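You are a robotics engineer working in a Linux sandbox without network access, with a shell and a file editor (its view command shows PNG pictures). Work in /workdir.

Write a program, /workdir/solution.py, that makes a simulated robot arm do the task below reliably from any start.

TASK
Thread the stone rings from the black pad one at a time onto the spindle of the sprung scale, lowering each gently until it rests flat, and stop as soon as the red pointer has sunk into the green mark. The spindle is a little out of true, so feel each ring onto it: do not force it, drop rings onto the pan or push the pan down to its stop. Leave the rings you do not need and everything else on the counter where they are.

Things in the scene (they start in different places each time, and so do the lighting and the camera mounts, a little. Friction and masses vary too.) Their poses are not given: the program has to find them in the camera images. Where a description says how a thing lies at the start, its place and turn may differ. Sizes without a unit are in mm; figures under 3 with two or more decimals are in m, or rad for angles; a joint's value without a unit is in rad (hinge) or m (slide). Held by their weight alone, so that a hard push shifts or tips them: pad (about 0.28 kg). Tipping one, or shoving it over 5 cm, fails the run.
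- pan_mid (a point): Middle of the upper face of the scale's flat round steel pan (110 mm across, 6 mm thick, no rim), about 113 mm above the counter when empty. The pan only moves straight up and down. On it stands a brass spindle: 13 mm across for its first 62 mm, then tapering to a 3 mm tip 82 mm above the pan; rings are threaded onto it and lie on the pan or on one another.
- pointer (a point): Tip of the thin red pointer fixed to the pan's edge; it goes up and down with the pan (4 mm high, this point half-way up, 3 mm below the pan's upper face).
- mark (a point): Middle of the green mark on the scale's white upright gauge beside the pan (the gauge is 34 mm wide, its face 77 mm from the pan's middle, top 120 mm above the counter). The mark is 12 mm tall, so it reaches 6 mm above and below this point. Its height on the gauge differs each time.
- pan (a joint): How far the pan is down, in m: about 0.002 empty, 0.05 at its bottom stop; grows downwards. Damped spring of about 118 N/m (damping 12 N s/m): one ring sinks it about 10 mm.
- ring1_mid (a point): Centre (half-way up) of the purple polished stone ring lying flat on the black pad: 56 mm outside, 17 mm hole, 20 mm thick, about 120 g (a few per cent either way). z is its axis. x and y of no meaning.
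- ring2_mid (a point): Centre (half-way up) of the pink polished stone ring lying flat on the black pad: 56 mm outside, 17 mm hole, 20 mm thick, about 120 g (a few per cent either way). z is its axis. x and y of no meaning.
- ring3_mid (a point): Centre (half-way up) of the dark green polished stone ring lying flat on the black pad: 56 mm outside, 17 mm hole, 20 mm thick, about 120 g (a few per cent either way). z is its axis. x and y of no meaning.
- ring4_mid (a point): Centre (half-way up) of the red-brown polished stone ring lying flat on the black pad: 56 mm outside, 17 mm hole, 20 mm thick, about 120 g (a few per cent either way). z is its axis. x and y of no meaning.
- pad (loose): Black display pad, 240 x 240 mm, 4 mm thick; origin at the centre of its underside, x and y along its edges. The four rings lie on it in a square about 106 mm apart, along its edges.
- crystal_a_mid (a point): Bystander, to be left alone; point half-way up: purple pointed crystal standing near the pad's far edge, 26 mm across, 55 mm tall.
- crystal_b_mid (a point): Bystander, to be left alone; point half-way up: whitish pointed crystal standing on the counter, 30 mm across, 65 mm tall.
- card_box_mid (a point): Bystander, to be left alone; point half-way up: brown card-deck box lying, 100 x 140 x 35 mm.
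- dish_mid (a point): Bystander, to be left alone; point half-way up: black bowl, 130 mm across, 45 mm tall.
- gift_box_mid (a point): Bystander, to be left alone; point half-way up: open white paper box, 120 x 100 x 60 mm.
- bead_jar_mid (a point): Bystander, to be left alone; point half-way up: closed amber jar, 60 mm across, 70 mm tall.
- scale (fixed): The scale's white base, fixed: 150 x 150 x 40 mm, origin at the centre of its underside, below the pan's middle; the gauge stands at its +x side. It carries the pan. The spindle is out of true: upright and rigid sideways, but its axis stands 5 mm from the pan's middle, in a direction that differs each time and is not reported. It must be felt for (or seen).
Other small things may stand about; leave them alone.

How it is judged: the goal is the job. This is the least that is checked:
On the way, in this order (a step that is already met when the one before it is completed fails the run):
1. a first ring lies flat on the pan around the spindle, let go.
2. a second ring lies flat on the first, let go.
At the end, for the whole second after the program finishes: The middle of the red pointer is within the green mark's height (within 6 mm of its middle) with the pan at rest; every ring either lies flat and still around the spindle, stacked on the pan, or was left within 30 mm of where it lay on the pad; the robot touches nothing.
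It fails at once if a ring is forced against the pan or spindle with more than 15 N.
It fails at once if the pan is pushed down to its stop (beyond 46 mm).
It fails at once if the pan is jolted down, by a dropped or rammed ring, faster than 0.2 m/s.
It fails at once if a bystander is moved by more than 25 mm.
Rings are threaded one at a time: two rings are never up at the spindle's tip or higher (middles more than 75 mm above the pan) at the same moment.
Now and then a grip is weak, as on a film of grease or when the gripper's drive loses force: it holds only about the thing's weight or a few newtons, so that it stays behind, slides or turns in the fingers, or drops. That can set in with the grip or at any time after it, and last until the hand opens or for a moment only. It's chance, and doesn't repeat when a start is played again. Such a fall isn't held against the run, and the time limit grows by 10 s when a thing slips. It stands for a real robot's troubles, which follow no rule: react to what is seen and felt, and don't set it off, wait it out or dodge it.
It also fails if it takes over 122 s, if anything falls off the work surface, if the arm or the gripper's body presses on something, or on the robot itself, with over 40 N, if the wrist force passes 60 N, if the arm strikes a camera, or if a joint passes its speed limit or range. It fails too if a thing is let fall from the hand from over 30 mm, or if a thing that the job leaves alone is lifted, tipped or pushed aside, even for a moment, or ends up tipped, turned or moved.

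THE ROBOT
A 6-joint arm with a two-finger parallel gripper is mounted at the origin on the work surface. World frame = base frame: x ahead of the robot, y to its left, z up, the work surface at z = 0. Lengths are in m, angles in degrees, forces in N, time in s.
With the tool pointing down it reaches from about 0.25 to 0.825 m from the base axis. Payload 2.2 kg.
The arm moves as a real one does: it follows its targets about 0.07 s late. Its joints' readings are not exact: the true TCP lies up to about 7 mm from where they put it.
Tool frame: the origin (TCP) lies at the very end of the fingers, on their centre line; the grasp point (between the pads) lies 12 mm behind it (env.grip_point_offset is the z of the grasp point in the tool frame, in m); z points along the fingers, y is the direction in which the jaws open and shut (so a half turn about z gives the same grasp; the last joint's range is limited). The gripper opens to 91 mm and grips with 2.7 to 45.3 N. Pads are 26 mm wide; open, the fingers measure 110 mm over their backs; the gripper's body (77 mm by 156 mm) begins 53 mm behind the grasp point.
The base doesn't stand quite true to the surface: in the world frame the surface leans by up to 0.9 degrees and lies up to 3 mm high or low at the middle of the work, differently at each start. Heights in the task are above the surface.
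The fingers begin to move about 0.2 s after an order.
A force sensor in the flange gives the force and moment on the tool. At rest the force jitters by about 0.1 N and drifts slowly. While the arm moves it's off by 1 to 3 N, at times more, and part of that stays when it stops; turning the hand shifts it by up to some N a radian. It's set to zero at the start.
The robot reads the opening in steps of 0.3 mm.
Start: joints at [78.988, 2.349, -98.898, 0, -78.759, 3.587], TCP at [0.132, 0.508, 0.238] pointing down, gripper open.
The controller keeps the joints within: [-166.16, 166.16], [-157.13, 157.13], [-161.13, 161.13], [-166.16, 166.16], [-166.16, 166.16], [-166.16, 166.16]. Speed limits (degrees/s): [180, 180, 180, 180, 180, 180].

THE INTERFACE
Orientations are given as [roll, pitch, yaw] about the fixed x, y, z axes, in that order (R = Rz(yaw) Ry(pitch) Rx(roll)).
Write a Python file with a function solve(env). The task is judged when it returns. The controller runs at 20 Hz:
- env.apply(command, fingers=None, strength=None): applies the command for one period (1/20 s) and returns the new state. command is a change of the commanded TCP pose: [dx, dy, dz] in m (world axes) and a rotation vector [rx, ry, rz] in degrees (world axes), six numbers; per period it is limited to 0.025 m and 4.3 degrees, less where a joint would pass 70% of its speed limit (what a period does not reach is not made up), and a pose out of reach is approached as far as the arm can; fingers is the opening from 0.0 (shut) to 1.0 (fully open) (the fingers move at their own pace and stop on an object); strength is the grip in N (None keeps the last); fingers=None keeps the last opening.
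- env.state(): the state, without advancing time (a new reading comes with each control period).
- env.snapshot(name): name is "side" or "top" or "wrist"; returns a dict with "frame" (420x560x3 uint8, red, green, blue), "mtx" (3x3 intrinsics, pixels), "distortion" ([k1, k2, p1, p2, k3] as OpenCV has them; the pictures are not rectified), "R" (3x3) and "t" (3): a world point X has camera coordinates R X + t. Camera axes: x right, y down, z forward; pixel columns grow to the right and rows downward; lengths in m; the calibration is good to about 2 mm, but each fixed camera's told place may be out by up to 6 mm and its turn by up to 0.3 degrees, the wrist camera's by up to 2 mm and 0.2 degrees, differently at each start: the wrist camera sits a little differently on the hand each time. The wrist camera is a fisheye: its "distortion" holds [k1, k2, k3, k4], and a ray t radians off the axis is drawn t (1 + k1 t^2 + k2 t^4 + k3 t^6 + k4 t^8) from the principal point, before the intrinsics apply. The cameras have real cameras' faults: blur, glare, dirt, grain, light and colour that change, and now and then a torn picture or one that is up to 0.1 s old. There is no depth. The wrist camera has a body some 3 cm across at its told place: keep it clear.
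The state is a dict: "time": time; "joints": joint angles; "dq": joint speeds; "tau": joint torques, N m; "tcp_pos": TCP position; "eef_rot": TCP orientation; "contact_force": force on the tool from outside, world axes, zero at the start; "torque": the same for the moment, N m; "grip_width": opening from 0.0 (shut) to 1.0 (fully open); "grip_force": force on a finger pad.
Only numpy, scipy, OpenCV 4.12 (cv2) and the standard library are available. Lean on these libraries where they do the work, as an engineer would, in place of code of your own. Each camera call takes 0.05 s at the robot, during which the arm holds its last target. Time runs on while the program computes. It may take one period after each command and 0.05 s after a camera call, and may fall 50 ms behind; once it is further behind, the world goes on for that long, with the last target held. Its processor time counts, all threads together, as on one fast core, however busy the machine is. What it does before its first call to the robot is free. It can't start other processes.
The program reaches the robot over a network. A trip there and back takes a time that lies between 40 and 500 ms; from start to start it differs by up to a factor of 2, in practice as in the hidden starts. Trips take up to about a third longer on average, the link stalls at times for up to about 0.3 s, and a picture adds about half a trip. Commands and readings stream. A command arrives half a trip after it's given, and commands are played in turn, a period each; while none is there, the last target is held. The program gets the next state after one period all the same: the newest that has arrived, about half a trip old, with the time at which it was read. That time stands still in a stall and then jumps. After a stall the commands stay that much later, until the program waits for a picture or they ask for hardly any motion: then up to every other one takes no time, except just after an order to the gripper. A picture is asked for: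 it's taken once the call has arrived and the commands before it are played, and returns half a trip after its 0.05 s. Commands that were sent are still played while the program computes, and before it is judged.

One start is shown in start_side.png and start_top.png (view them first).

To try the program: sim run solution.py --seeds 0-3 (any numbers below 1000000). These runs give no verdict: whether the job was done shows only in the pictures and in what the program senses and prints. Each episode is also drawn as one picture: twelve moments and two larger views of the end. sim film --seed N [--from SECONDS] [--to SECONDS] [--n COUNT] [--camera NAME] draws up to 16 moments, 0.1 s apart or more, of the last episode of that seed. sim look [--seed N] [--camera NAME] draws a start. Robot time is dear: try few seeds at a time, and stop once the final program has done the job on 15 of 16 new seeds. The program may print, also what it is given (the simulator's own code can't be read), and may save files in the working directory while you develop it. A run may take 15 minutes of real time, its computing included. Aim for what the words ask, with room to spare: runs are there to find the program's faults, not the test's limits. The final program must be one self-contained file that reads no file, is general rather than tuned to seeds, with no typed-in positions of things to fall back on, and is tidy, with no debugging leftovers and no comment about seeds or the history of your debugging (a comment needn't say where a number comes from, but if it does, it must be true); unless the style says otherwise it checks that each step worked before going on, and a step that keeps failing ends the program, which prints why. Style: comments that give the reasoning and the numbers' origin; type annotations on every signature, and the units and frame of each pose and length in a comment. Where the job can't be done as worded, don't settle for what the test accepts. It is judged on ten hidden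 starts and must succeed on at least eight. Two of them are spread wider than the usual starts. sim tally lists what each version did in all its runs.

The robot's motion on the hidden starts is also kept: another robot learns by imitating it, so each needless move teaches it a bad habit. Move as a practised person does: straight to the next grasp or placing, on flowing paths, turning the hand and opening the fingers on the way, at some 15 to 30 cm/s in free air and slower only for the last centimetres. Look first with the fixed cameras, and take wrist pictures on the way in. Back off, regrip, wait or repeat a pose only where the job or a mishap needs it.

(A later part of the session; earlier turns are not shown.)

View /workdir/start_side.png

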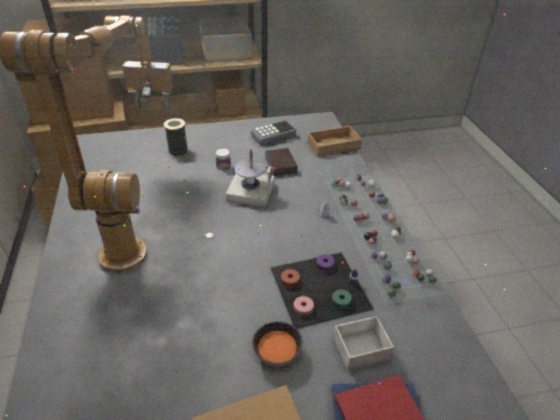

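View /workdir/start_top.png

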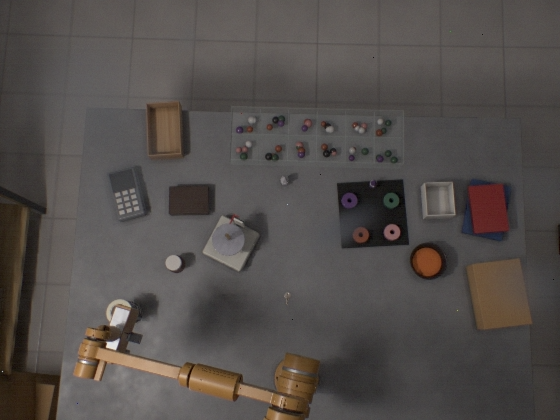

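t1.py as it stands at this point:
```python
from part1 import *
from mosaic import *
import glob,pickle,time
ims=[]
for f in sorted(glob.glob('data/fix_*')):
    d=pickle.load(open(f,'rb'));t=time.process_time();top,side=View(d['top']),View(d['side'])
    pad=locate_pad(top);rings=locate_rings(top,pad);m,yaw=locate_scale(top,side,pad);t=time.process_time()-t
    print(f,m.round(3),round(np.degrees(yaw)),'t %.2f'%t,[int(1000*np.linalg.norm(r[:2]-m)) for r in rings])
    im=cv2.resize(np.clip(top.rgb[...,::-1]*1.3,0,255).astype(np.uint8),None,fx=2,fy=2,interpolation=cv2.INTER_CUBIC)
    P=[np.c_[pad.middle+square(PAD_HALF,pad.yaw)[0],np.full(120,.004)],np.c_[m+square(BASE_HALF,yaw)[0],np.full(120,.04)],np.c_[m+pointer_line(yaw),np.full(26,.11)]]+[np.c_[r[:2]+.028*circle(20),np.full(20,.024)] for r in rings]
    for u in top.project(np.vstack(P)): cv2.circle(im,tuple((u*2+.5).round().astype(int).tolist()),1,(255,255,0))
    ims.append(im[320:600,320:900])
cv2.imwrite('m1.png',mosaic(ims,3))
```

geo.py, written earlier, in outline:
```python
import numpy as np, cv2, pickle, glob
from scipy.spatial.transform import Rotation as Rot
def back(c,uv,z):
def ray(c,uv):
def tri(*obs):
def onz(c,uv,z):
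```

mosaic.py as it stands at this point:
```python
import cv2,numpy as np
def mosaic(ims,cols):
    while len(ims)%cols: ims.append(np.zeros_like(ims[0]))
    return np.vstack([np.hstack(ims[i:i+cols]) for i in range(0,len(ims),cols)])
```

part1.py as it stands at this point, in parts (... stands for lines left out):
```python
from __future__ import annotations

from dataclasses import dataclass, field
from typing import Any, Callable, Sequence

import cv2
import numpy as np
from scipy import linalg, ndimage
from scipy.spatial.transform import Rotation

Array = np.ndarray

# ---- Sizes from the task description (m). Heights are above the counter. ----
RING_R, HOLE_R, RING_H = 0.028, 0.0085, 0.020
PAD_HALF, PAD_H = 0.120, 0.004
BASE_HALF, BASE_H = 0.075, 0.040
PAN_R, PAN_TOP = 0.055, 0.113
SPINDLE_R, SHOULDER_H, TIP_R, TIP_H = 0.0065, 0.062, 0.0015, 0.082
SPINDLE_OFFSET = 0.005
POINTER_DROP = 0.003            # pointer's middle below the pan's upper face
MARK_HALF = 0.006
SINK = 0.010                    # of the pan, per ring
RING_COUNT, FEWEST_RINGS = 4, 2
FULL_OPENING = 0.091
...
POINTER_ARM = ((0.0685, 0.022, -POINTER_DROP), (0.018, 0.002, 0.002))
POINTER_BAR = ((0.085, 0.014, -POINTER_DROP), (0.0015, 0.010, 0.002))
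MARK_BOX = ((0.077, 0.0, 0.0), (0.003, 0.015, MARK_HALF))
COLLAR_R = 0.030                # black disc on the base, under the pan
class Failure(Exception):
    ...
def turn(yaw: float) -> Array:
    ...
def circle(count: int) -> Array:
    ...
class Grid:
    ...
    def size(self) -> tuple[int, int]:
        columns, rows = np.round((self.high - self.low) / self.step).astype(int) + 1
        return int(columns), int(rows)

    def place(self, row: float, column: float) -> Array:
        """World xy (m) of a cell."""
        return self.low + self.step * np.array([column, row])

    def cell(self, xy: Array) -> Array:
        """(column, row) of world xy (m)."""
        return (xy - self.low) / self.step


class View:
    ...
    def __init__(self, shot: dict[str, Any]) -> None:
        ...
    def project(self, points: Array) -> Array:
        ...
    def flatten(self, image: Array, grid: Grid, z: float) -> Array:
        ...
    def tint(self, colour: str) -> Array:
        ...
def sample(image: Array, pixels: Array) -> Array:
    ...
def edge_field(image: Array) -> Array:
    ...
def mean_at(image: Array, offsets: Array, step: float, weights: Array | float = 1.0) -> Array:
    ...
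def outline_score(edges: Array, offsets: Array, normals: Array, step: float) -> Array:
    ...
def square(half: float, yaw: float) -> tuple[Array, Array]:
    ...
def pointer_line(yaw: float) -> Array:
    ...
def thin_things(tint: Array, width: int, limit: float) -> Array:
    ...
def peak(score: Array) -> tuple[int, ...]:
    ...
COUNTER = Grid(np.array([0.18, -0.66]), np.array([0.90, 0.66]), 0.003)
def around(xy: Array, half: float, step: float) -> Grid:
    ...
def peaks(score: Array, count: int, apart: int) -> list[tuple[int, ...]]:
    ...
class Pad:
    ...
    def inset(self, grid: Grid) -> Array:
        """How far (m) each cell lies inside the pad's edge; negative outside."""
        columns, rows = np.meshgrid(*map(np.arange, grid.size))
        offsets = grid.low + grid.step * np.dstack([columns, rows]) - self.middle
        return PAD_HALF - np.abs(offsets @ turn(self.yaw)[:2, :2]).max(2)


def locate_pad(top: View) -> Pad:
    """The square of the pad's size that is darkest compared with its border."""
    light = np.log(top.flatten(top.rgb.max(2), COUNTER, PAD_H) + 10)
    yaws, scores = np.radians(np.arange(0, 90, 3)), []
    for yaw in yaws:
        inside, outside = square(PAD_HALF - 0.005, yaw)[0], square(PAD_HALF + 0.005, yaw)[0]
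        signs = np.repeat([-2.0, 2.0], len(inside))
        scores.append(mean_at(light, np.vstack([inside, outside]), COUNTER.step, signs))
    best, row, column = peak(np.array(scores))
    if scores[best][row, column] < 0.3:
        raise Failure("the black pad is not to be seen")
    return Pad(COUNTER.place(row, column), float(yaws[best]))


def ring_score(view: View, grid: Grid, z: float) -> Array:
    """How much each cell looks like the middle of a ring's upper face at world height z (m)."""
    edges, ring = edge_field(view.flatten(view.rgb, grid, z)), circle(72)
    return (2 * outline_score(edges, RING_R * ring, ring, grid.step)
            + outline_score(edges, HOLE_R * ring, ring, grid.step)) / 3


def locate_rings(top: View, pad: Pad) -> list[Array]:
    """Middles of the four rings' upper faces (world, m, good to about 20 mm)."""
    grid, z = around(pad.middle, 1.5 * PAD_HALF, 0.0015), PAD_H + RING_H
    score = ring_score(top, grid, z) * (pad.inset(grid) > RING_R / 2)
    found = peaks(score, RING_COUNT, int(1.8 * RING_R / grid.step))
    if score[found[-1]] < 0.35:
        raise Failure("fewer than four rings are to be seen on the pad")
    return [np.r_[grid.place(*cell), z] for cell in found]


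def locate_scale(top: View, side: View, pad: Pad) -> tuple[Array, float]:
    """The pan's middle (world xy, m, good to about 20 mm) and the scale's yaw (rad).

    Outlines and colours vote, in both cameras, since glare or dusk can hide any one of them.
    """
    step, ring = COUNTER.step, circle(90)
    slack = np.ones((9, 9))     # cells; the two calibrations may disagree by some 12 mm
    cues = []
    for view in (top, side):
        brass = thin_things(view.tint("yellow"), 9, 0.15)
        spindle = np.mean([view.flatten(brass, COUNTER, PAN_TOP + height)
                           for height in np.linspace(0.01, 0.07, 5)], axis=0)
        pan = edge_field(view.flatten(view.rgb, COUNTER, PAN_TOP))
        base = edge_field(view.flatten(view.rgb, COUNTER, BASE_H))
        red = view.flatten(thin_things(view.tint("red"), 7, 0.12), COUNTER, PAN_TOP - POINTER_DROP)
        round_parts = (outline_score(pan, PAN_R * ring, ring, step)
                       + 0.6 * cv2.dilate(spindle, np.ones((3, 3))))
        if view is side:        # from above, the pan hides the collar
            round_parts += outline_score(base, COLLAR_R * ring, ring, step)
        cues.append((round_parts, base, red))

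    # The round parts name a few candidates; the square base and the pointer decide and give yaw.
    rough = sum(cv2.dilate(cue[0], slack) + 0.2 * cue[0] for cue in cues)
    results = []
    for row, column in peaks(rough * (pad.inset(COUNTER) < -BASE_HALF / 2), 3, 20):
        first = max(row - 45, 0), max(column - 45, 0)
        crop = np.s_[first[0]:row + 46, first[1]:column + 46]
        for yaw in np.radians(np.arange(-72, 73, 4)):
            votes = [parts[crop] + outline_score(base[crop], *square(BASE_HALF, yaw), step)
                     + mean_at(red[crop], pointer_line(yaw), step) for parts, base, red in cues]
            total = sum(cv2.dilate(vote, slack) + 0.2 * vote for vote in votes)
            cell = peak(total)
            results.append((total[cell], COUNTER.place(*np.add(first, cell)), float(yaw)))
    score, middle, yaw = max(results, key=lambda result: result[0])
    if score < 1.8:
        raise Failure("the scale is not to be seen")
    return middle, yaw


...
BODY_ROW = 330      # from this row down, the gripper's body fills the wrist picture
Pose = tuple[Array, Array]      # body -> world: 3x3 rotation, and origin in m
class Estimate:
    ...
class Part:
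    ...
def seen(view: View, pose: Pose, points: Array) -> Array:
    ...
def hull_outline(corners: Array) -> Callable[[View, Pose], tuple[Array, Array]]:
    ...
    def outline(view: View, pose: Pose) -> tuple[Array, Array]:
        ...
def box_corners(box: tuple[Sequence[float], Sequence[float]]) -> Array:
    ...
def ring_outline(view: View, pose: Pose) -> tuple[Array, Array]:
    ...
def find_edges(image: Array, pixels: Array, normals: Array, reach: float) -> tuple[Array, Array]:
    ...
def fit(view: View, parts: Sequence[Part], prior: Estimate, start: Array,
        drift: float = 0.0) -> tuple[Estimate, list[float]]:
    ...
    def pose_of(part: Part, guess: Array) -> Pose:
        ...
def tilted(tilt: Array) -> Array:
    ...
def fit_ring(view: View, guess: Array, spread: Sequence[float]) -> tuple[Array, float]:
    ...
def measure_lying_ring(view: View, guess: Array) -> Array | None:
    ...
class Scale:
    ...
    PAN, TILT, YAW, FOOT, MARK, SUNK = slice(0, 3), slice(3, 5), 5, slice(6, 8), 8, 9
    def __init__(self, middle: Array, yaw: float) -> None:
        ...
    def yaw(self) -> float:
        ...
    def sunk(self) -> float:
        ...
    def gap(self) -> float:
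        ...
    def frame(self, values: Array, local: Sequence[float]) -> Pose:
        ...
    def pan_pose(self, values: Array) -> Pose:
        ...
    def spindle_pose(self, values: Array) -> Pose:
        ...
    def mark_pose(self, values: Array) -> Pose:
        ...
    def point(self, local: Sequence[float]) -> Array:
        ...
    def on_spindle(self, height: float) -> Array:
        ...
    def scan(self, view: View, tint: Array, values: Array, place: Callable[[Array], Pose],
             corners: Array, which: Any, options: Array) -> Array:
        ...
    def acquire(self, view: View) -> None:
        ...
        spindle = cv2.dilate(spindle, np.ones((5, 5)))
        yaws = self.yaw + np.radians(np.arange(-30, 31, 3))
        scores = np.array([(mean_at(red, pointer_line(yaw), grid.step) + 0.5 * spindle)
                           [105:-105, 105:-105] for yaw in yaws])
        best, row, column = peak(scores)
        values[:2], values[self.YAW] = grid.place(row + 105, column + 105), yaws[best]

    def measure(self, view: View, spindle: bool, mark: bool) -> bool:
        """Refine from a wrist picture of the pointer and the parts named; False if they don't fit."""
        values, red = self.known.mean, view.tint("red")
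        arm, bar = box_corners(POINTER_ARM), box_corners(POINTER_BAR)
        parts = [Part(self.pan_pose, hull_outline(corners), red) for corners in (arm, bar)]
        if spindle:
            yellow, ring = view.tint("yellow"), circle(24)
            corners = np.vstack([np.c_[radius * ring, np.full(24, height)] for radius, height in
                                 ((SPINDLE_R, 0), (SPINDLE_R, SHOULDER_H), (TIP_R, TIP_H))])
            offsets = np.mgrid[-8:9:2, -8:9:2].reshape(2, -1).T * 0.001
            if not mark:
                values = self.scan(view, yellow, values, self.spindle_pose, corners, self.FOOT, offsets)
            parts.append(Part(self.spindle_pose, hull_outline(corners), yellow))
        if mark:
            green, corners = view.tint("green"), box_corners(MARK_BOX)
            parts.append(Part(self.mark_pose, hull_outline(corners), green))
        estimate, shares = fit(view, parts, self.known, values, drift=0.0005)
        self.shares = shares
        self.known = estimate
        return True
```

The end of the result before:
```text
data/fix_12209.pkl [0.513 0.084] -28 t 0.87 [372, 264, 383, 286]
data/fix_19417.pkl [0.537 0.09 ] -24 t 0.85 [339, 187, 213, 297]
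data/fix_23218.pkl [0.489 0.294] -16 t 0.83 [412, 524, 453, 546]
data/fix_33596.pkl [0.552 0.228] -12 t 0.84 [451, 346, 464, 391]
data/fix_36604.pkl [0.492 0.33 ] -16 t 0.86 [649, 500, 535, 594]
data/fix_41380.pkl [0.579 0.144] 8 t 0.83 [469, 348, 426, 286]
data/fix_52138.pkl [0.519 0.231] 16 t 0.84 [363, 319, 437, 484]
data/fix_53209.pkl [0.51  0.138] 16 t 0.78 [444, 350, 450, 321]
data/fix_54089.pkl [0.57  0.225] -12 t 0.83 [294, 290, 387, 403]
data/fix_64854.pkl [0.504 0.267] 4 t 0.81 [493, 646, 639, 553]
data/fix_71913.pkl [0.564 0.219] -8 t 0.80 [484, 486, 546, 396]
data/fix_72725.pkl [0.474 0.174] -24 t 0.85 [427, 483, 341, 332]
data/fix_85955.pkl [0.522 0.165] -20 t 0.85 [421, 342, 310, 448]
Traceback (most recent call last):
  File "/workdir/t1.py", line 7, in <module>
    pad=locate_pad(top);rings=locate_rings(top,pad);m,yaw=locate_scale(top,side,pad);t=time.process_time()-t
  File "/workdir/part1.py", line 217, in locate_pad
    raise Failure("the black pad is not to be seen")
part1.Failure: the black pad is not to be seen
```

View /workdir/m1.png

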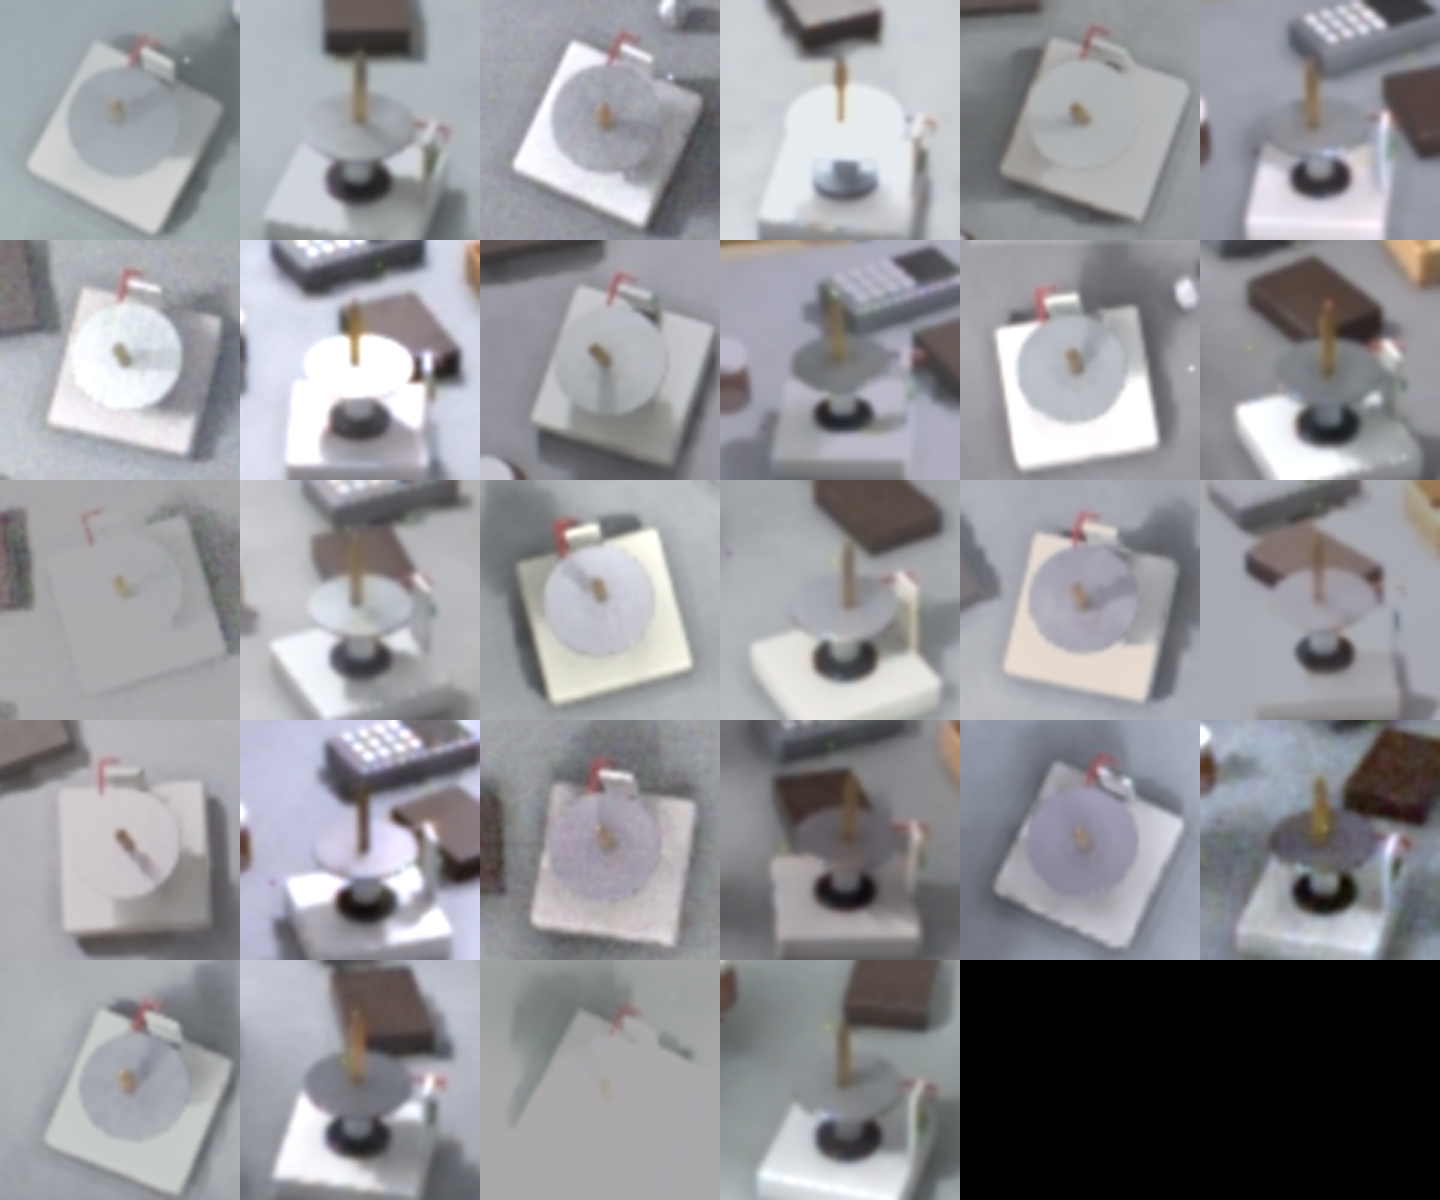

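```bash
cd /workdir; sed -i 's/if scores\[best\]\[row, column\] < 0.3:/print("pad",scores[best][row, column])\n    if scores[best][row, column] < 0.1:/; s/^    if score\[found\[-1\]\] < 0.35:/    print("rings",[round(float(score[c]),2) for c in peaks(score,5,33)])\n&/; s/^    if score < 1.8:/    print("scale",score,max(r[0] for r in results if np.linalg.norm(r[1]-middle)>.05))\n&/; s/^Array = np.ndarray/&\ncv2.setNumThreads(1)/' part1.py; python3 t1.py | paste - - - -
```

View /workdir/m1.png

```text
pad 0.6733296	rings [0.99, 0.98, 0.98, 0.97, 0.27]	scale 5.861801 2.767266	data/fix_12209.pkl [0.513 0.084] -28 t 0.93 [372, 264, 383, 286]
pad 0.752164	rings [0.97, 0.96, 0.95, 0.94, 0.3]	scale 6.130673 2.7363496	data/fix_19417.pkl [0.537 0.09 ] -24 t 0.97 [339, 187, 213, 297]
pad 0.7766485	rings [0.99, 0.98, 0.98, 0.98, 0.27]	scale 5.704021 3.1529443	data/fix_23218.pkl [0.489 0.294] -16 t 0.91 [412, 524, 453, 546]
pad 0.6192709	rings [0.98, 0.95, 0.94, 0.93, 0.28]	scale 6.603571 2.7052236	data/fix_33596.pkl [0.552 0.228] -12 t 0.90 [451, 346, 464, 391]
pad 0.7045342	rings [0.99, 0.99, 0.98, 0.98, 0.3]	scale 6.312478 2.8369117	data/fix_36604.pkl [0.492 0.33 ] -16 t 0.92 [649, 500, 535, 594]
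pad 0.59400433	rings [0.99, 0.98, 0.98, 0.97, 0.3]	scale 6.351149 2.8894787	data/fix_41380.pkl [0.579 0.144] 8 t 0.93 [469, 348, 426, 286]
pad 0.5558883	rings [0.97, 0.96, 0.96, 0.96, 0.29]	scale 4.7062206 3.1695879	data/fix_52138.pkl [0.519 0.231] 16 t 0.91 [363, 319, 437, 484]
pad 0.9154321	rings [0.99, 0.98, 0.98, 0.97, 0.29]	scale 6.190821 2.906233	data/fix_53209.pkl [0.51  0.138] 16 t 0.87 [444, 350, 450, 321]
pad 0.6192991	rings [0.99, 0.98, 0.98, 0.98, 0.29]	scale 5.7140894 3.1321874	data/fix_54089.pkl [0.57  0.225] -12 t 0.90 [294, 290, 387, 403]
pad 0.7442775	rings [0.99, 0.98, 0.98, 0.97, 0.28]	scale 5.599801 3.4866486	data/fix_64854.pkl [0.504 0.267] 4 t 0.88 [493, 646, 639, 553]
pad 0.7408626	rings [0.97, 0.96, 0.95, 0.93, 0.27]	scale 5.919689 3.0929472	data/fix_71913.pkl [0.564 0.219] -8 t 0.88 [484, 486, 546, 396]
pad 0.73700225	rings [0.99, 0.99, 0.99, 0.98, 0.21]	scale 6.751354 2.8278577	data/fix_72725.pkl [0.474 0.174] -24 t 0.91 [427, 483, 341, 332]
pad 0.7228652	rings [0.99, 0.98, 0.97, 0.97, 0.3]	scale 7.0658894 3.0231147	data/fix_85955.pkl [0.522 0.165] -20 t 0.91 [421, 342, 310, 448]
pad 0.29676488	rings [0.98, 0.98, 0.97, 0.97, 0.3]	scale 4.3406024 2.5518126	data/fix_96349.pkl [0.477 0.111] -28 t 0.89 [348, 346, 472, 454]
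```

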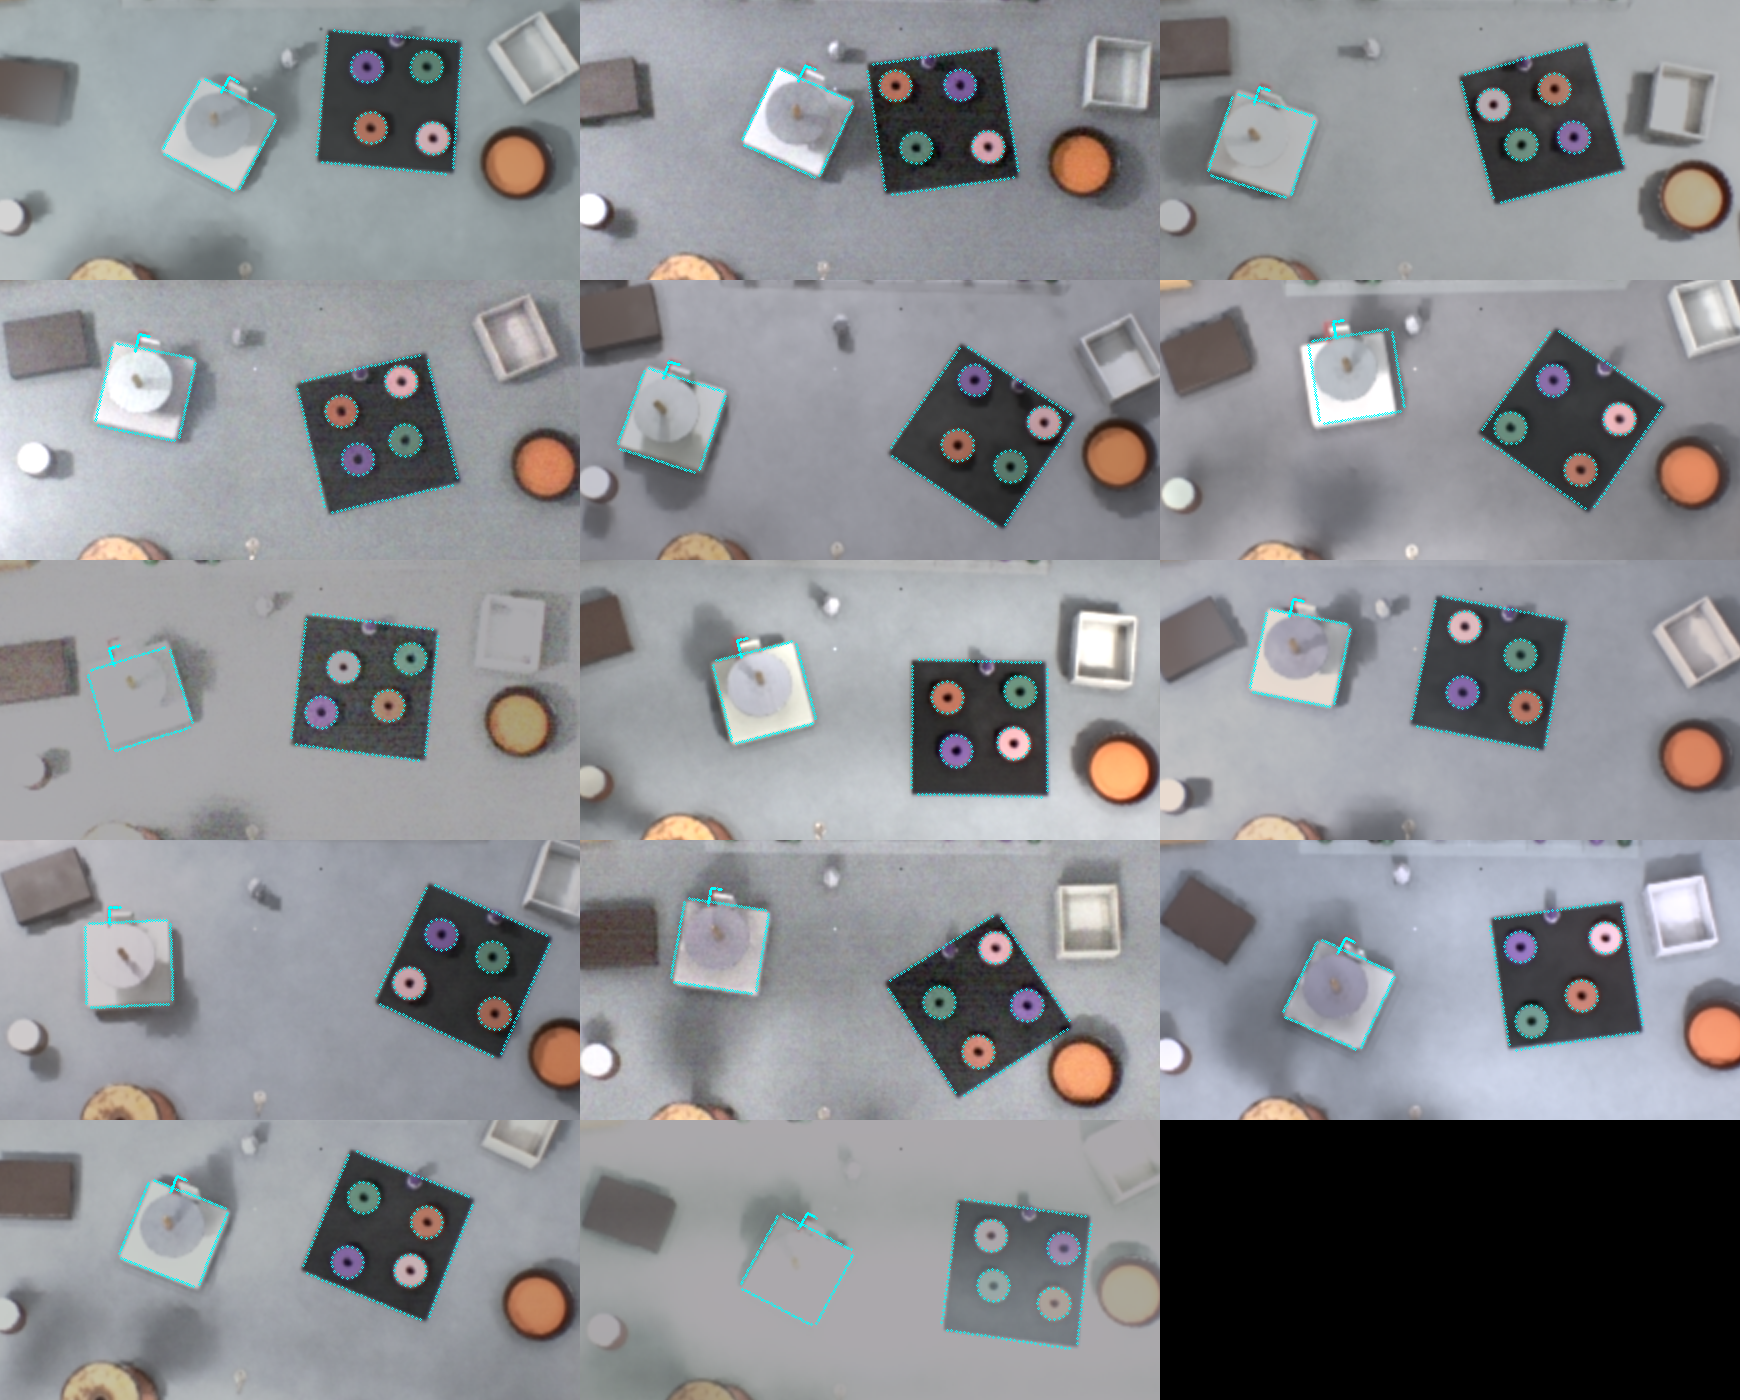

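```bash
cd /workdir; python3 - <<'E'
s=open('part1.py').read()
a=s.index('def locate_pad');b=s.index('def locate_scale')
s=s[:a]+'''def ring_score(view: View, grid: Grid, z: float) -> Array:
    """How much each cell looks like the middle of a ring's upper face at world height z (m).

    Rings score over 0.9, a jar's lid at most 0.7, bare ground about 0.3.
    """
    edges, ring = edge_field(view.flatten(view.rgb, grid, z)), circle(72)
    return (2 * outline_score(edges, RING_R * ring, ring, grid.step)
            + outline_score(edges, HOLE_R * ring, ring, grid.step)) / 3


def locate_rings(top: View) -> list[Array]:
    """Middles of the four rings' upper faces (world, m, good to about 20 mm)."""
    z, whole = PAD_H + RING_H, Grid(COUNTER.low, COUNTER.high, 0.002)
    clearest = whole.place(*peak(ring_score(top, whole, z)))
    grid = around(clearest, 2 * PAD_HALF, 0.0015)       # the others share its pad
    score = ring_score(top, grid, z)
    found = peaks(score, RING_COUNT, int(1.8 * RING_R / grid.step))
    if score[found[-1]] < 0.5:
        raise Failure("fewer than four rings are to be seen")
    return [np.r_[grid.place(*cell), z] for cell in found]


def locate_pad(top: View, rings: Sequence[Array]) -> Pad:
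    """The square of the pad's size round the rings (world, m)."""
    grid = around(np.mean(rings, axis=0), 0.21, 0.003)
    edges, yaws = edge_field(top.flatten(top.rgb, grid, PAD_H)), np.radians(np.arange(0, 90, 3))
    scores = np.array([outline_score(edges, *square(PAD_HALF, yaw), grid.step) for yaw in yaws])
    best, row, column = peak(scores)
    return Pad(grid.place(row, column), float(yaws[best]))


'''+s[b:]
import re
s=re.sub(r'    print\("scale".*\n','',s).replace('if score < 1.8','if score < 3.0')
s=s.replace('''    for row, column in peaks(rough * (pad.inset(COUNTER) < -BASE_HALF / 2), 3, 20):
        first = max(row - 45, 0), max(column - 45, 0)
        crop = np.s_[first[0]:row + 46, first[1]:column + 46]
        for yaw in np.radians(np.arange(-72, 73, 4)):''','''    for row, column in peaks(rough * (pad.inset(COUNTER) < -BASE_HALF / 2), 3, 20):
        first = max(row - 40, 0), max(column - 40, 0)
        crop = np.s_[first[0]:row + 41, first[1]:column + 41]
        for yaw in np.radians(np.arange(-72, 73, 6)):''')
a=s.index('    def measure(self')
s=s[:a]+'''    def measure(self, view: View, spindle: bool, mark: bool) -> bool:
        """Refine from a wrist picture of the pointer and the parts named; False if they don't fit.

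        A part that is still loosely known is first searched for, out of the edge fit's reach.
        """
        values, loose = self.known.mean, np.sqrt(np.diag(self.known.cov)) > 0.0025
        red, arm = view.tint("red"), box_corners(POINTER_ARM)
        if loose[self.SUNK]:
            values = self.scan(view, red, values, self.pan_pose, arm, self.SUNK,
                               np.arange(-0.004, 0.048, 0.001))
        parts = [Part(self.pan_pose, hull_outline(corners), red)
                 for corners in (arm, box_corners(POINTER_BAR))]
        if spindle:
            yellow, ring = view.tint("yellow"), circle(24)
            corners = np.vstack([np.c_[radius * ring, np.full(24, height)] for radius, height in
                                 ((SPINDLE_R, 0), (SPINDLE_R, SHOULDER_H), (TIP_R, TIP_H))])
            values = self.scan(view, yellow, values, self.spindle_pose, corners, self.FOOT,
                               np.mgrid[-10:11:2, -10:11:2].reshape(2, -1).T * 0.001)
            parts.append(Part(self.spindle_pose, hull_outline(corners), yellow))
        if mark:
            green, corners = view.tint("green"), box_corners(MARK_BOX)
            if loose[self.MARK]:
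                values = self.scan(view, green, values, self.mark_pose, corners, self.MARK,
                                   np.arange(-0.060, 0.0, 0.001))
            parts.append(Part(self.mark_pose, hull_outline(corners), green))
        estimate, shares = fit(view, parts, self.known, values, drift=0.0005)
        if min(shares) < 0.3:
            return False
        self.known = estimate
        return True

    def expect_ring(self) -> None:
        """Allow for a ring that should have been added; the next picture decides."""
        self.known.mean[self.SUNK] += SINK
        self.known.cov[self.SUNK, self.SUNK] += SINK ** 2
'''
open('part1.py','w').write(s)
E
cat > part2.py <<'E'


# ================================ Motion ================================

PERIOD = 0.05               # s
FREE_SPEED = 0.28           # m/s in free air
TURN_SPEED = np.radians(65)     # rad/s, under the controller's 4.3 degrees a period
BLEND = np.hanning(11)[1:-1] / np.hanning(11).sum()     # rounds corners and starts over 0.45 s

Leg = tuple[Array, float]   # where the TCP goes next (world, m), and at what speed (m/s)


def pointing_down(yaw: float) -> Rotation:
    """Hand orientation with the fingers down and the camera's side towards yaw (rad, world)."""
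    return Rotation.from_euler("xyz", [np.pi, 0, yaw])


class Arm:
    """Streams smooth paths and keeps track of the commanded pose."""

    def __init__(self, env: Any) -> None:
        self.env = env
        self.states: deque[dict[str, Any]] = deque([env.state()], maxlen=40)
        self.pos = np.array(self.state["tcp_pos"], float)       # commanded TCP, world, m
        self.rot = Rotation.from_euler("xyz", self.state["eef_rot"], degrees=True)
        self.opening: float | None = None       # m

    @property
    def state(self) -> dict[str, Any]:
        """The newest reading."""
        return self.states[-1]

    @property
    def width(self) -> float:
        """Measured opening, m."""
        return float(self.state["grip_width"]) * FULL_OPENING

    def force(self, count: int) -> Array:
        """Force on the tool (world, N), averaged over the last count readings."""
        return np.mean([state["contact_force"] for state in list(self.states)[-count:]], axis=0)

    def step(self, change: Array) -> None:
        """Send one period's change: world shift (m) and world rotation vector (rad)."""
        fingers = None if self.opening is None else self.opening / FULL_OPENING
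        state = self.env.apply(np.r_[change[:3], np.degrees(change[3:])], fingers, GRIP_FORCE)
        self.opening = None
        if state["time"] > self.state["time"]:      # in a stall the same reading repeats
            self.states.append(state)
        self.pos = self.pos + change[:3]
        self.rot = Rotation.from_rotvec(change[3:]) * self.rot

    def hold(self, seconds: float) -> None:
        """Keep the present target."""
        for _ in range(round(seconds / PERIOD)):
            self.step(np.zeros(6))

    def travel(self, legs: Sequence[Leg], rot: Rotation | None = None, turn_on: int = 0,
               stop_if: Callable[[], bool] | None = None) -> bool:
        """Flow through the legs, turning to rot during leg turn_on; False if stop_if ended it."""
        twist = np.zeros(3) if rot is None else (rot * self.rot.inv()).as_rotvec()
        changes, here = [], self.pos
        for index, (goal, speed) in enumerate(legs):
            whole = np.r_[goal - here, twist * (index == turn_on)]
            seconds = max(np.linalg.norm(whole[:3]) / speed, np.linalg.norm(whole[3:]) / TURN_SPEED)
            count = max(round(seconds / PERIOD), 1)
            changes += [whole / count] * count
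            here = goal
        for change in signal.convolve(np.array(changes), BLEND[:, None], method="direct"):
            self.step(change)
            if stop_if is not None and stop_if():
                for share in (0.5, 0.25):       # brake within 0.1 s
                    self.step(share * change)
                return False
        return True

    def look(self, camera: str = "wrist") -> View:
        """A picture at rest: the arm trails by 0.07 s and a picture may be 0.1 s old."""
        if camera == "wrist":
            self.hold(0.15)
        view = View(self.env.snapshot(camera))
        self.states.append(self.env.state())
        return view


# ================================ The job ================================

GRIP_FORCE = 20.0       # N; some 17 times a ring's weight
OPEN, SHUT = 0.072, 0.046       # m. Shutting only this far keeps an empty hand off the spindle
GRIP_DEPTH = 0.015      # m from a ring's upper face down to the TCP: fingertips 5 mm off the ground
LOOK_HEIGHT = 0.075     # m from a lying ring's upper face up to the TCP; clears the crystals
TRIES = 3

# TCP places in the scale frame (m), 30 mm above the spindle's tip. They lie on opposite sides of
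# the spindle, so their pictures triangulate it and the arm's errors largely cancel. From the
# second, on the way between pad and spindle, the camera looks along the gauge's face.
FIRST_LOOK = (-0.025, 0.110, TIP_H + 0.030)
STATION = (0.025, -0.115, TIP_H + 0.030)


class Slipped(Exception):
    """The ring is no longer in the fingers."""


def plan_grasp(top: View, ring: Array, pad: Pad, pan: Array, best_yaw: float) -> tuple[float, float]:
    """Hand yaw (rad) nearest best_yaw with room for the open hand, and that room (m).

    ring and pan are world positions (m). What differs from the ground round the ring in the top
    picture is an obstacle.
    """
    grid = around(ring, 0.09, 0.0015)
    image = cv2.GaussianBlur(top.flatten(top.rgb, grid, ring[2]), (0, 0), 1.5)
    inset, radius = pad.inset(grid), np.linalg.norm(grid.places() - ring[:2], axis=2)
    on_pad = inset[len(inset) // 2, len(inset) // 2] > 0
    ground = (radius > RING_R + 0.008) & ((inset > 0.006) if on_pad else True)
    usual = np.median(image[ground & (radius < 0.06)], axis=0)
    blocked = ground & (np.abs(image - usual).max(2) > 20)
    if on_pad:      # a black bowl beside the pad would pass for pad
        blocked |= inset < -0.010
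    room = ndimage.distance_transform_edt(~blocked) * grid.step
    # Tool-frame footprints (m): the fingers, and the body with the bracket on its -x side.
    fingers = np.array([(x, side * (OPEN / 2 + y)) for x in (-0.013, 0, 0.013)
                        for y in (0, 0.010) for side in (-1, 1)])
    body = np.array([(x, y) for x in (-0.025, 0.025) for y in (-0.078, 0, 0.078)] + [(-0.06, 0)])
    options = []
    for change in np.radians(np.arange(-90, 91, 5)):
        rot = turn(best_yaw + change)[:2, :2]
        clear = min(sample(room.astype(np.float32), grid.cell(ring[:2] + fingers @ rot.T)[None]).min(),
                    np.linalg.norm(ring[:2] + body @ rot.T - pan[:2], axis=1).min() - PAN_R - 0.025)
        options.append((min(clear, 0.012) - 0.002 * abs(change), best_yaw + change, float(clear)))
    return max(options)[1:]


class Job:
    """Threads rings until the pointer is in the mark."""

    def __init__(self, env: Any) -> None:
        self.top, side = View(env.snapshot("top")), View(env.snapshot("side"))
        self.rings = locate_rings(self.top)     # those still on the pad
        self.pad = locate_pad(self.top, self.rings)
        self.scale = Scale(*locate_scale(self.top, side, self.pad))
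        self.arm = Arm(env)
        self.threaded = 0

    def run(self) -> None:
        self.survey_scale()
        # The mark reaches 6 mm either way and a ring sinks the pan by 10 mm, so the pointer is
        # within the mark, and nearest its middle, once it is less than half a ring above that.
        while self.threaded < FEWEST_RINGS or self.scale.gap > SINK / 2:
            if not self.rings:
                raise Failure("all rings are on and the pointer is still above the mark")
            self.add_ring()
            print(f"ring {self.threaded}: pan down {1000 * self.scale.sunk:.1f} mm, "
                  f"pointer {1000 * self.scale.gap:+.1f} mm from the mark's middle")
        if self.scale.gap < -MARK_HALF:
            raise Failure("the pointer has passed the mark")

    def observe(self, what: str, read: Callable[[View], Any]) -> Any:
        """Read a wrist picture; another is taken only if it was torn or unclear."""
        for _ in range(TRIES):
            result = read(self.arm.look())
            if result is not None and result is not False:
                return result
        raise Failure(f"cannot make out {what}")

    def survey_scale(self) -> None:
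        """Pass by the scale on the way to the pad and take its first close picture."""
        arm, scale = self.arm, self.scale
        goal = scale.point(FIRST_LOOK)
        # Unlisted clutter up to 0.24 m tall has been seen on this side, so arc over it.
        rise, fall = (np.r_[(arm.pos + share * (goal - arm.pos))[:2], 0.30] for share in (0.15, 0.8))
        arm.opening = OPEN
        arm.travel([(rise, FREE_SPEED), (fall, FREE_SPEED), (goal, FREE_SPEED)],
                   pointing_down(scale.yaw), turn_on=1)

        def read(view: View) -> bool:
            scale.acquire(view)
            return scale.measure(view, spindle=True, mark=False)
        self.observe("the scale", read)

    def add_ring(self) -> None:
        """Bring the handiest ring from the pad onto the spindle."""
        pan = self.scale.point((0, 0, 0))
        plans = [plan_grasp(self.top, ring, self.pad, pan, self.scale.yaw) for ring in self.rings]
        # Nearest first, but each mm of missing finger room counts as 30 mm of extra way.
        choice = int(np.argmin([np.linalg.norm(ring - pan) + 30 * max(0.010 - room, 0)
                                for ring, (_, room) in zip(self.rings, plans)]))
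        ring, yaw = self.rings.pop(choice), plans[choice][0]
        self.pick(ring, yaw)
        held = self.carry()
        self.thread(held)
        self.let_go()
        self.read_gauge()
        self.threaded += 1

    def pick(self, ring: Array, yaw: float) -> None:
        """Grip the ring whose upper face is near ring (world, m) with the hand at yaw (rad)."""
        arm, station = self.arm, self.scale.point(STATION)
        above = ring + [0, 0, LOOK_HEIGHT]
        legs = [(above, FREE_SPEED)]
        if self.threaded == 0:      # coming from the scale's other side: stay over the spindle
            across = (station - arm.pos)[:2] @ (above - arm.pos)[:2] / np.sum((above - arm.pos)[:2] ** 2)
            legs.insert(0, (np.r_[(arm.pos + min(across, 1) * (above - arm.pos))[:2], station[2]], FREE_SPEED))
        arm.travel(legs, pointing_down(yaw), turn_on=len(legs) - 1)
        ring = self.observe("the ring", lambda view: measure_lying_ring(view, ring))
        arm.travel([(ring + [0, 0, 0.025], 0.20), (ring - [0, 0, GRIP_DEPTH], 0.10)])
        arm.opening = SHUT
        for _ in range(40):
            arm.hold(PERIOD)
            if arm.width < 2 * RING_R + 0.002 and arm.state["grip_force"] > GRIP_FORCE / 2:
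                break

    def lost(self) -> bool:
        """Whether the fingers have closed further than a ring allows."""
        return self.arm.width < 2 * RING_R - 0.004

    def carry(self) -> Array:
        """Bring the ring beside the spindle. Gives its underside's middle from the TCP (world, m)."""
        arm, scale = self.arm, self.scale
        legs = [(arm.pos + [0, 0, LOOK_HEIGHT], 0.20), (scale.point(STATION), FREE_SPEED)]
        if not arm.travel(legs, pointing_down(scale.yaw), turn_on=1, stop_if=self.lost):
            raise Failure("slipped")

        def read(view: View) -> Array | None:
            if self.threaded == 0 and not scale.measure(view, spindle=True, mark=True):
                return None
            tcp = np.array(arm.state["tcp_pos"])
            pose, share = fit_ring(view, np.r_[tcp + [0, 0, GRIP_DEPTH], 0, 0], [0.004] * 3 + [0.03] * 2)
            return pose[:3] - tilted(pose[3:])[:, 2] * RING_H - tcp if share > 0.5 else None
        return self.observe("the ring and the spindle", read)

    def thread(self, held: Array) -> None:
        """Lower the ring, whose underside is at held (world, m) from the TCP, until the pan bears it."""
        arm, scale = self.arm, self.scale
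        stack = self.threaded * RING_H
        # Heights of the ring's underside over the pan, and the speed down to each.
        stages = [(TIP_H + 0.018, 0.18), (TIP_H - 0.005, 0.07), (max(SHOULDER_H - 0.018, stack), 0.035),
                  (stack + 0.002, 0.07), (stack - SINK + 0.001, 0.04)]
        arm.travel([(scale.on_spindle(height) - held, speed) for height, speed in stages], stop_if=self.lost)

    def let_go(self) -> None:
        """Open, rise clear of the spindle's tip and swing out to the station."""
        arm, scale = self.arm, self.scale
        arm.opening = OPEN
        arm.hold(0.35)
        clear = np.r_[arm.pos[:2], scale.on_spindle(TIP_H + 0.025)[2]]
        arm.travel([(clear, 0.20), (scale.point(STATION), FREE_SPEED)])

    def read_gauge(self) -> None:
        self.scale.expect_ring()
        self.observe("the gauge", lambda view: self.scale.measure(view, spindle=False, mark=True))


def solve(env: Any) -> None:
    """Do the job, or print why it could not be done."""
    try:
        Job(env).run()
    except Failure as why:
        print(f"stopped: {why}")
E
python3 - <<'E'
s=open('/workdir/part1.py').read()
s=s.replace('from dataclasses import dataclass, field','from collections import deque\nfrom dataclasses import dataclass').replace('import linalg, ndimage','import linalg, ndimage, signal')
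s=s.replace('''    def cell(self''','''    def places(self) -> Array:
        """World xy (m) of all cells, (rows, columns, 2)."""
        return self.low + self.step * np.dstack(np.meshgrid(*map(np.arange, self.size)))

    def cell(self''').replace('''        columns, rows = np.meshgrid(*map(np.arange, grid.size))
        offsets = grid.low + grid.step * np.dstack([columns, rows]) - self.middle
''','''        offsets = grid.places() - self.middle
''')
open('/workdir/solution.py','w').write(s+open('/workdir/part2.py').read())
E
cat > tail.py <<'E'


# ---- development recorder ----
import pickle as _pk, traceback as _tb
_solve=solve; _fit=fit; _fits=[]; _rec={'log':[],'shots':[],'fits':_fits}
def fit(view,parts,prior,start,drift=0.0):
    e,sh=_fit(view,parts,prior,start,drift)
    pts=[]
    for p in parts:
        pose=p.place(e.mean); pts.append(seen(view,pose,p.outline(view,pose)[0]))
    _fits.append(dict(shot=len(_rec['shots'])-1,mean=e.mean.copy(),sd=np.sqrt(np.diag(e.cov)),shares=sh,pts=pts,start=np.array(start)))
    return e,sh
class _Env:
    def __init__(s,e): s.e=e; s.cmd=np.zeros(3)
    def state(s): return s.e.state()
    def apply(s,c,f=None,g=None):
        st=s.e.apply(c,f,g); s.cmd=s.cmd+np.array(c[:3]); _rec['log'].append(dict(st,cmd=s.cmd,f=f)); return st
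    def snapshot(s,n):
        d=s.e.snapshot(n); _rec['shots'].append(dict(d,name=n,state=s.e.state(),k=len(_rec['log']))); return d
def solve(env):
    try: _solve(_Env(env))
    except Exception: print(_tb.format_exc())
    k='%05d'%(abs(_rec['shots'][0]['t'][0]*1e7)%1e5); print('rec',k)
    _pk.dump(_rec,open('data/run_%s.pkl'%k,'wb'))
E
cat > go.sh <<'E'
cd /workdir; cat solution.py tail.py $2 > dev.py; sim run dev.py --seeds $1
E
cat > show.py <<'E'
import sys
from geo import *;from mosaic import *
k=sys.argv[1];r=pickle.load(open(f'data/run_{k}.pkl','rb'));ims=[]
for i,s in enumerate(r['shots']):
    if s['name']!='wrist' and i<2: continue
    f=s['frame'][:345,:,::-1];im=cv2.resize(cv2.convertScaleAbs(f,alpha=220/np.percentile(f,97)),None,fx=1.15,fy=1.15,interpolation=cv2.INTER_CUBIC)
    for F in r['fits']:
        if F['shot']==i:
            m=F['mean'].copy()
            if len(m)==5: m[:3]-=s['state']['tcp_pos'] if abs(m[2]-s['state']['tcp_pos'][2])<.03 else 0
            print(i,'%.1f'%s['state']['time'],(m*1000).round(1),np.round(F['shares'],2))
            for u in np.vstack(F['pts'])[::2]: cv2.circle(im,tuple(((u+.5)*1.15-.5).round().astype(int).tolist()),0,(255,255,0))
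    cv2.putText(im,'%d t=%.1f'%(i,s['state']['time']),(5,20),0,.6,(0,0,255),2);ims.append(im)
cv2.imwrite('m1.png',mosaic(ims,3))
log=r['log'];t=[s['time'] for s in log]
plot([(t,[s[k] for s in log],k) for k in ['contact_force','tcp_pos','grip_width','grip_force']],'m2.png',W=1900,H=260)
E
sh go.sh 0
```

```text
seed 0: ran (41.34 s, 0.92 s of it while the program computed)
  peaks (forces smoothed over 0.04 s; joint_speed as a share of its limit): {'wrist_N': 3.27, 'joint_speed': 0.24}
  printed:
    ring 1: pan down 11.0 mm, pointer +19.6 mm from the mark's middle
    ring 2: pan down 20.7 mm, pointer +10.1 mm from the mark's middle
    ring 3: pan down 32.2 mm, pointer -1.6 mm from the mark's middle
    rec 12209
seed 0 drawn, picture: /workdir/pics/film_19_0.png
1 run
```

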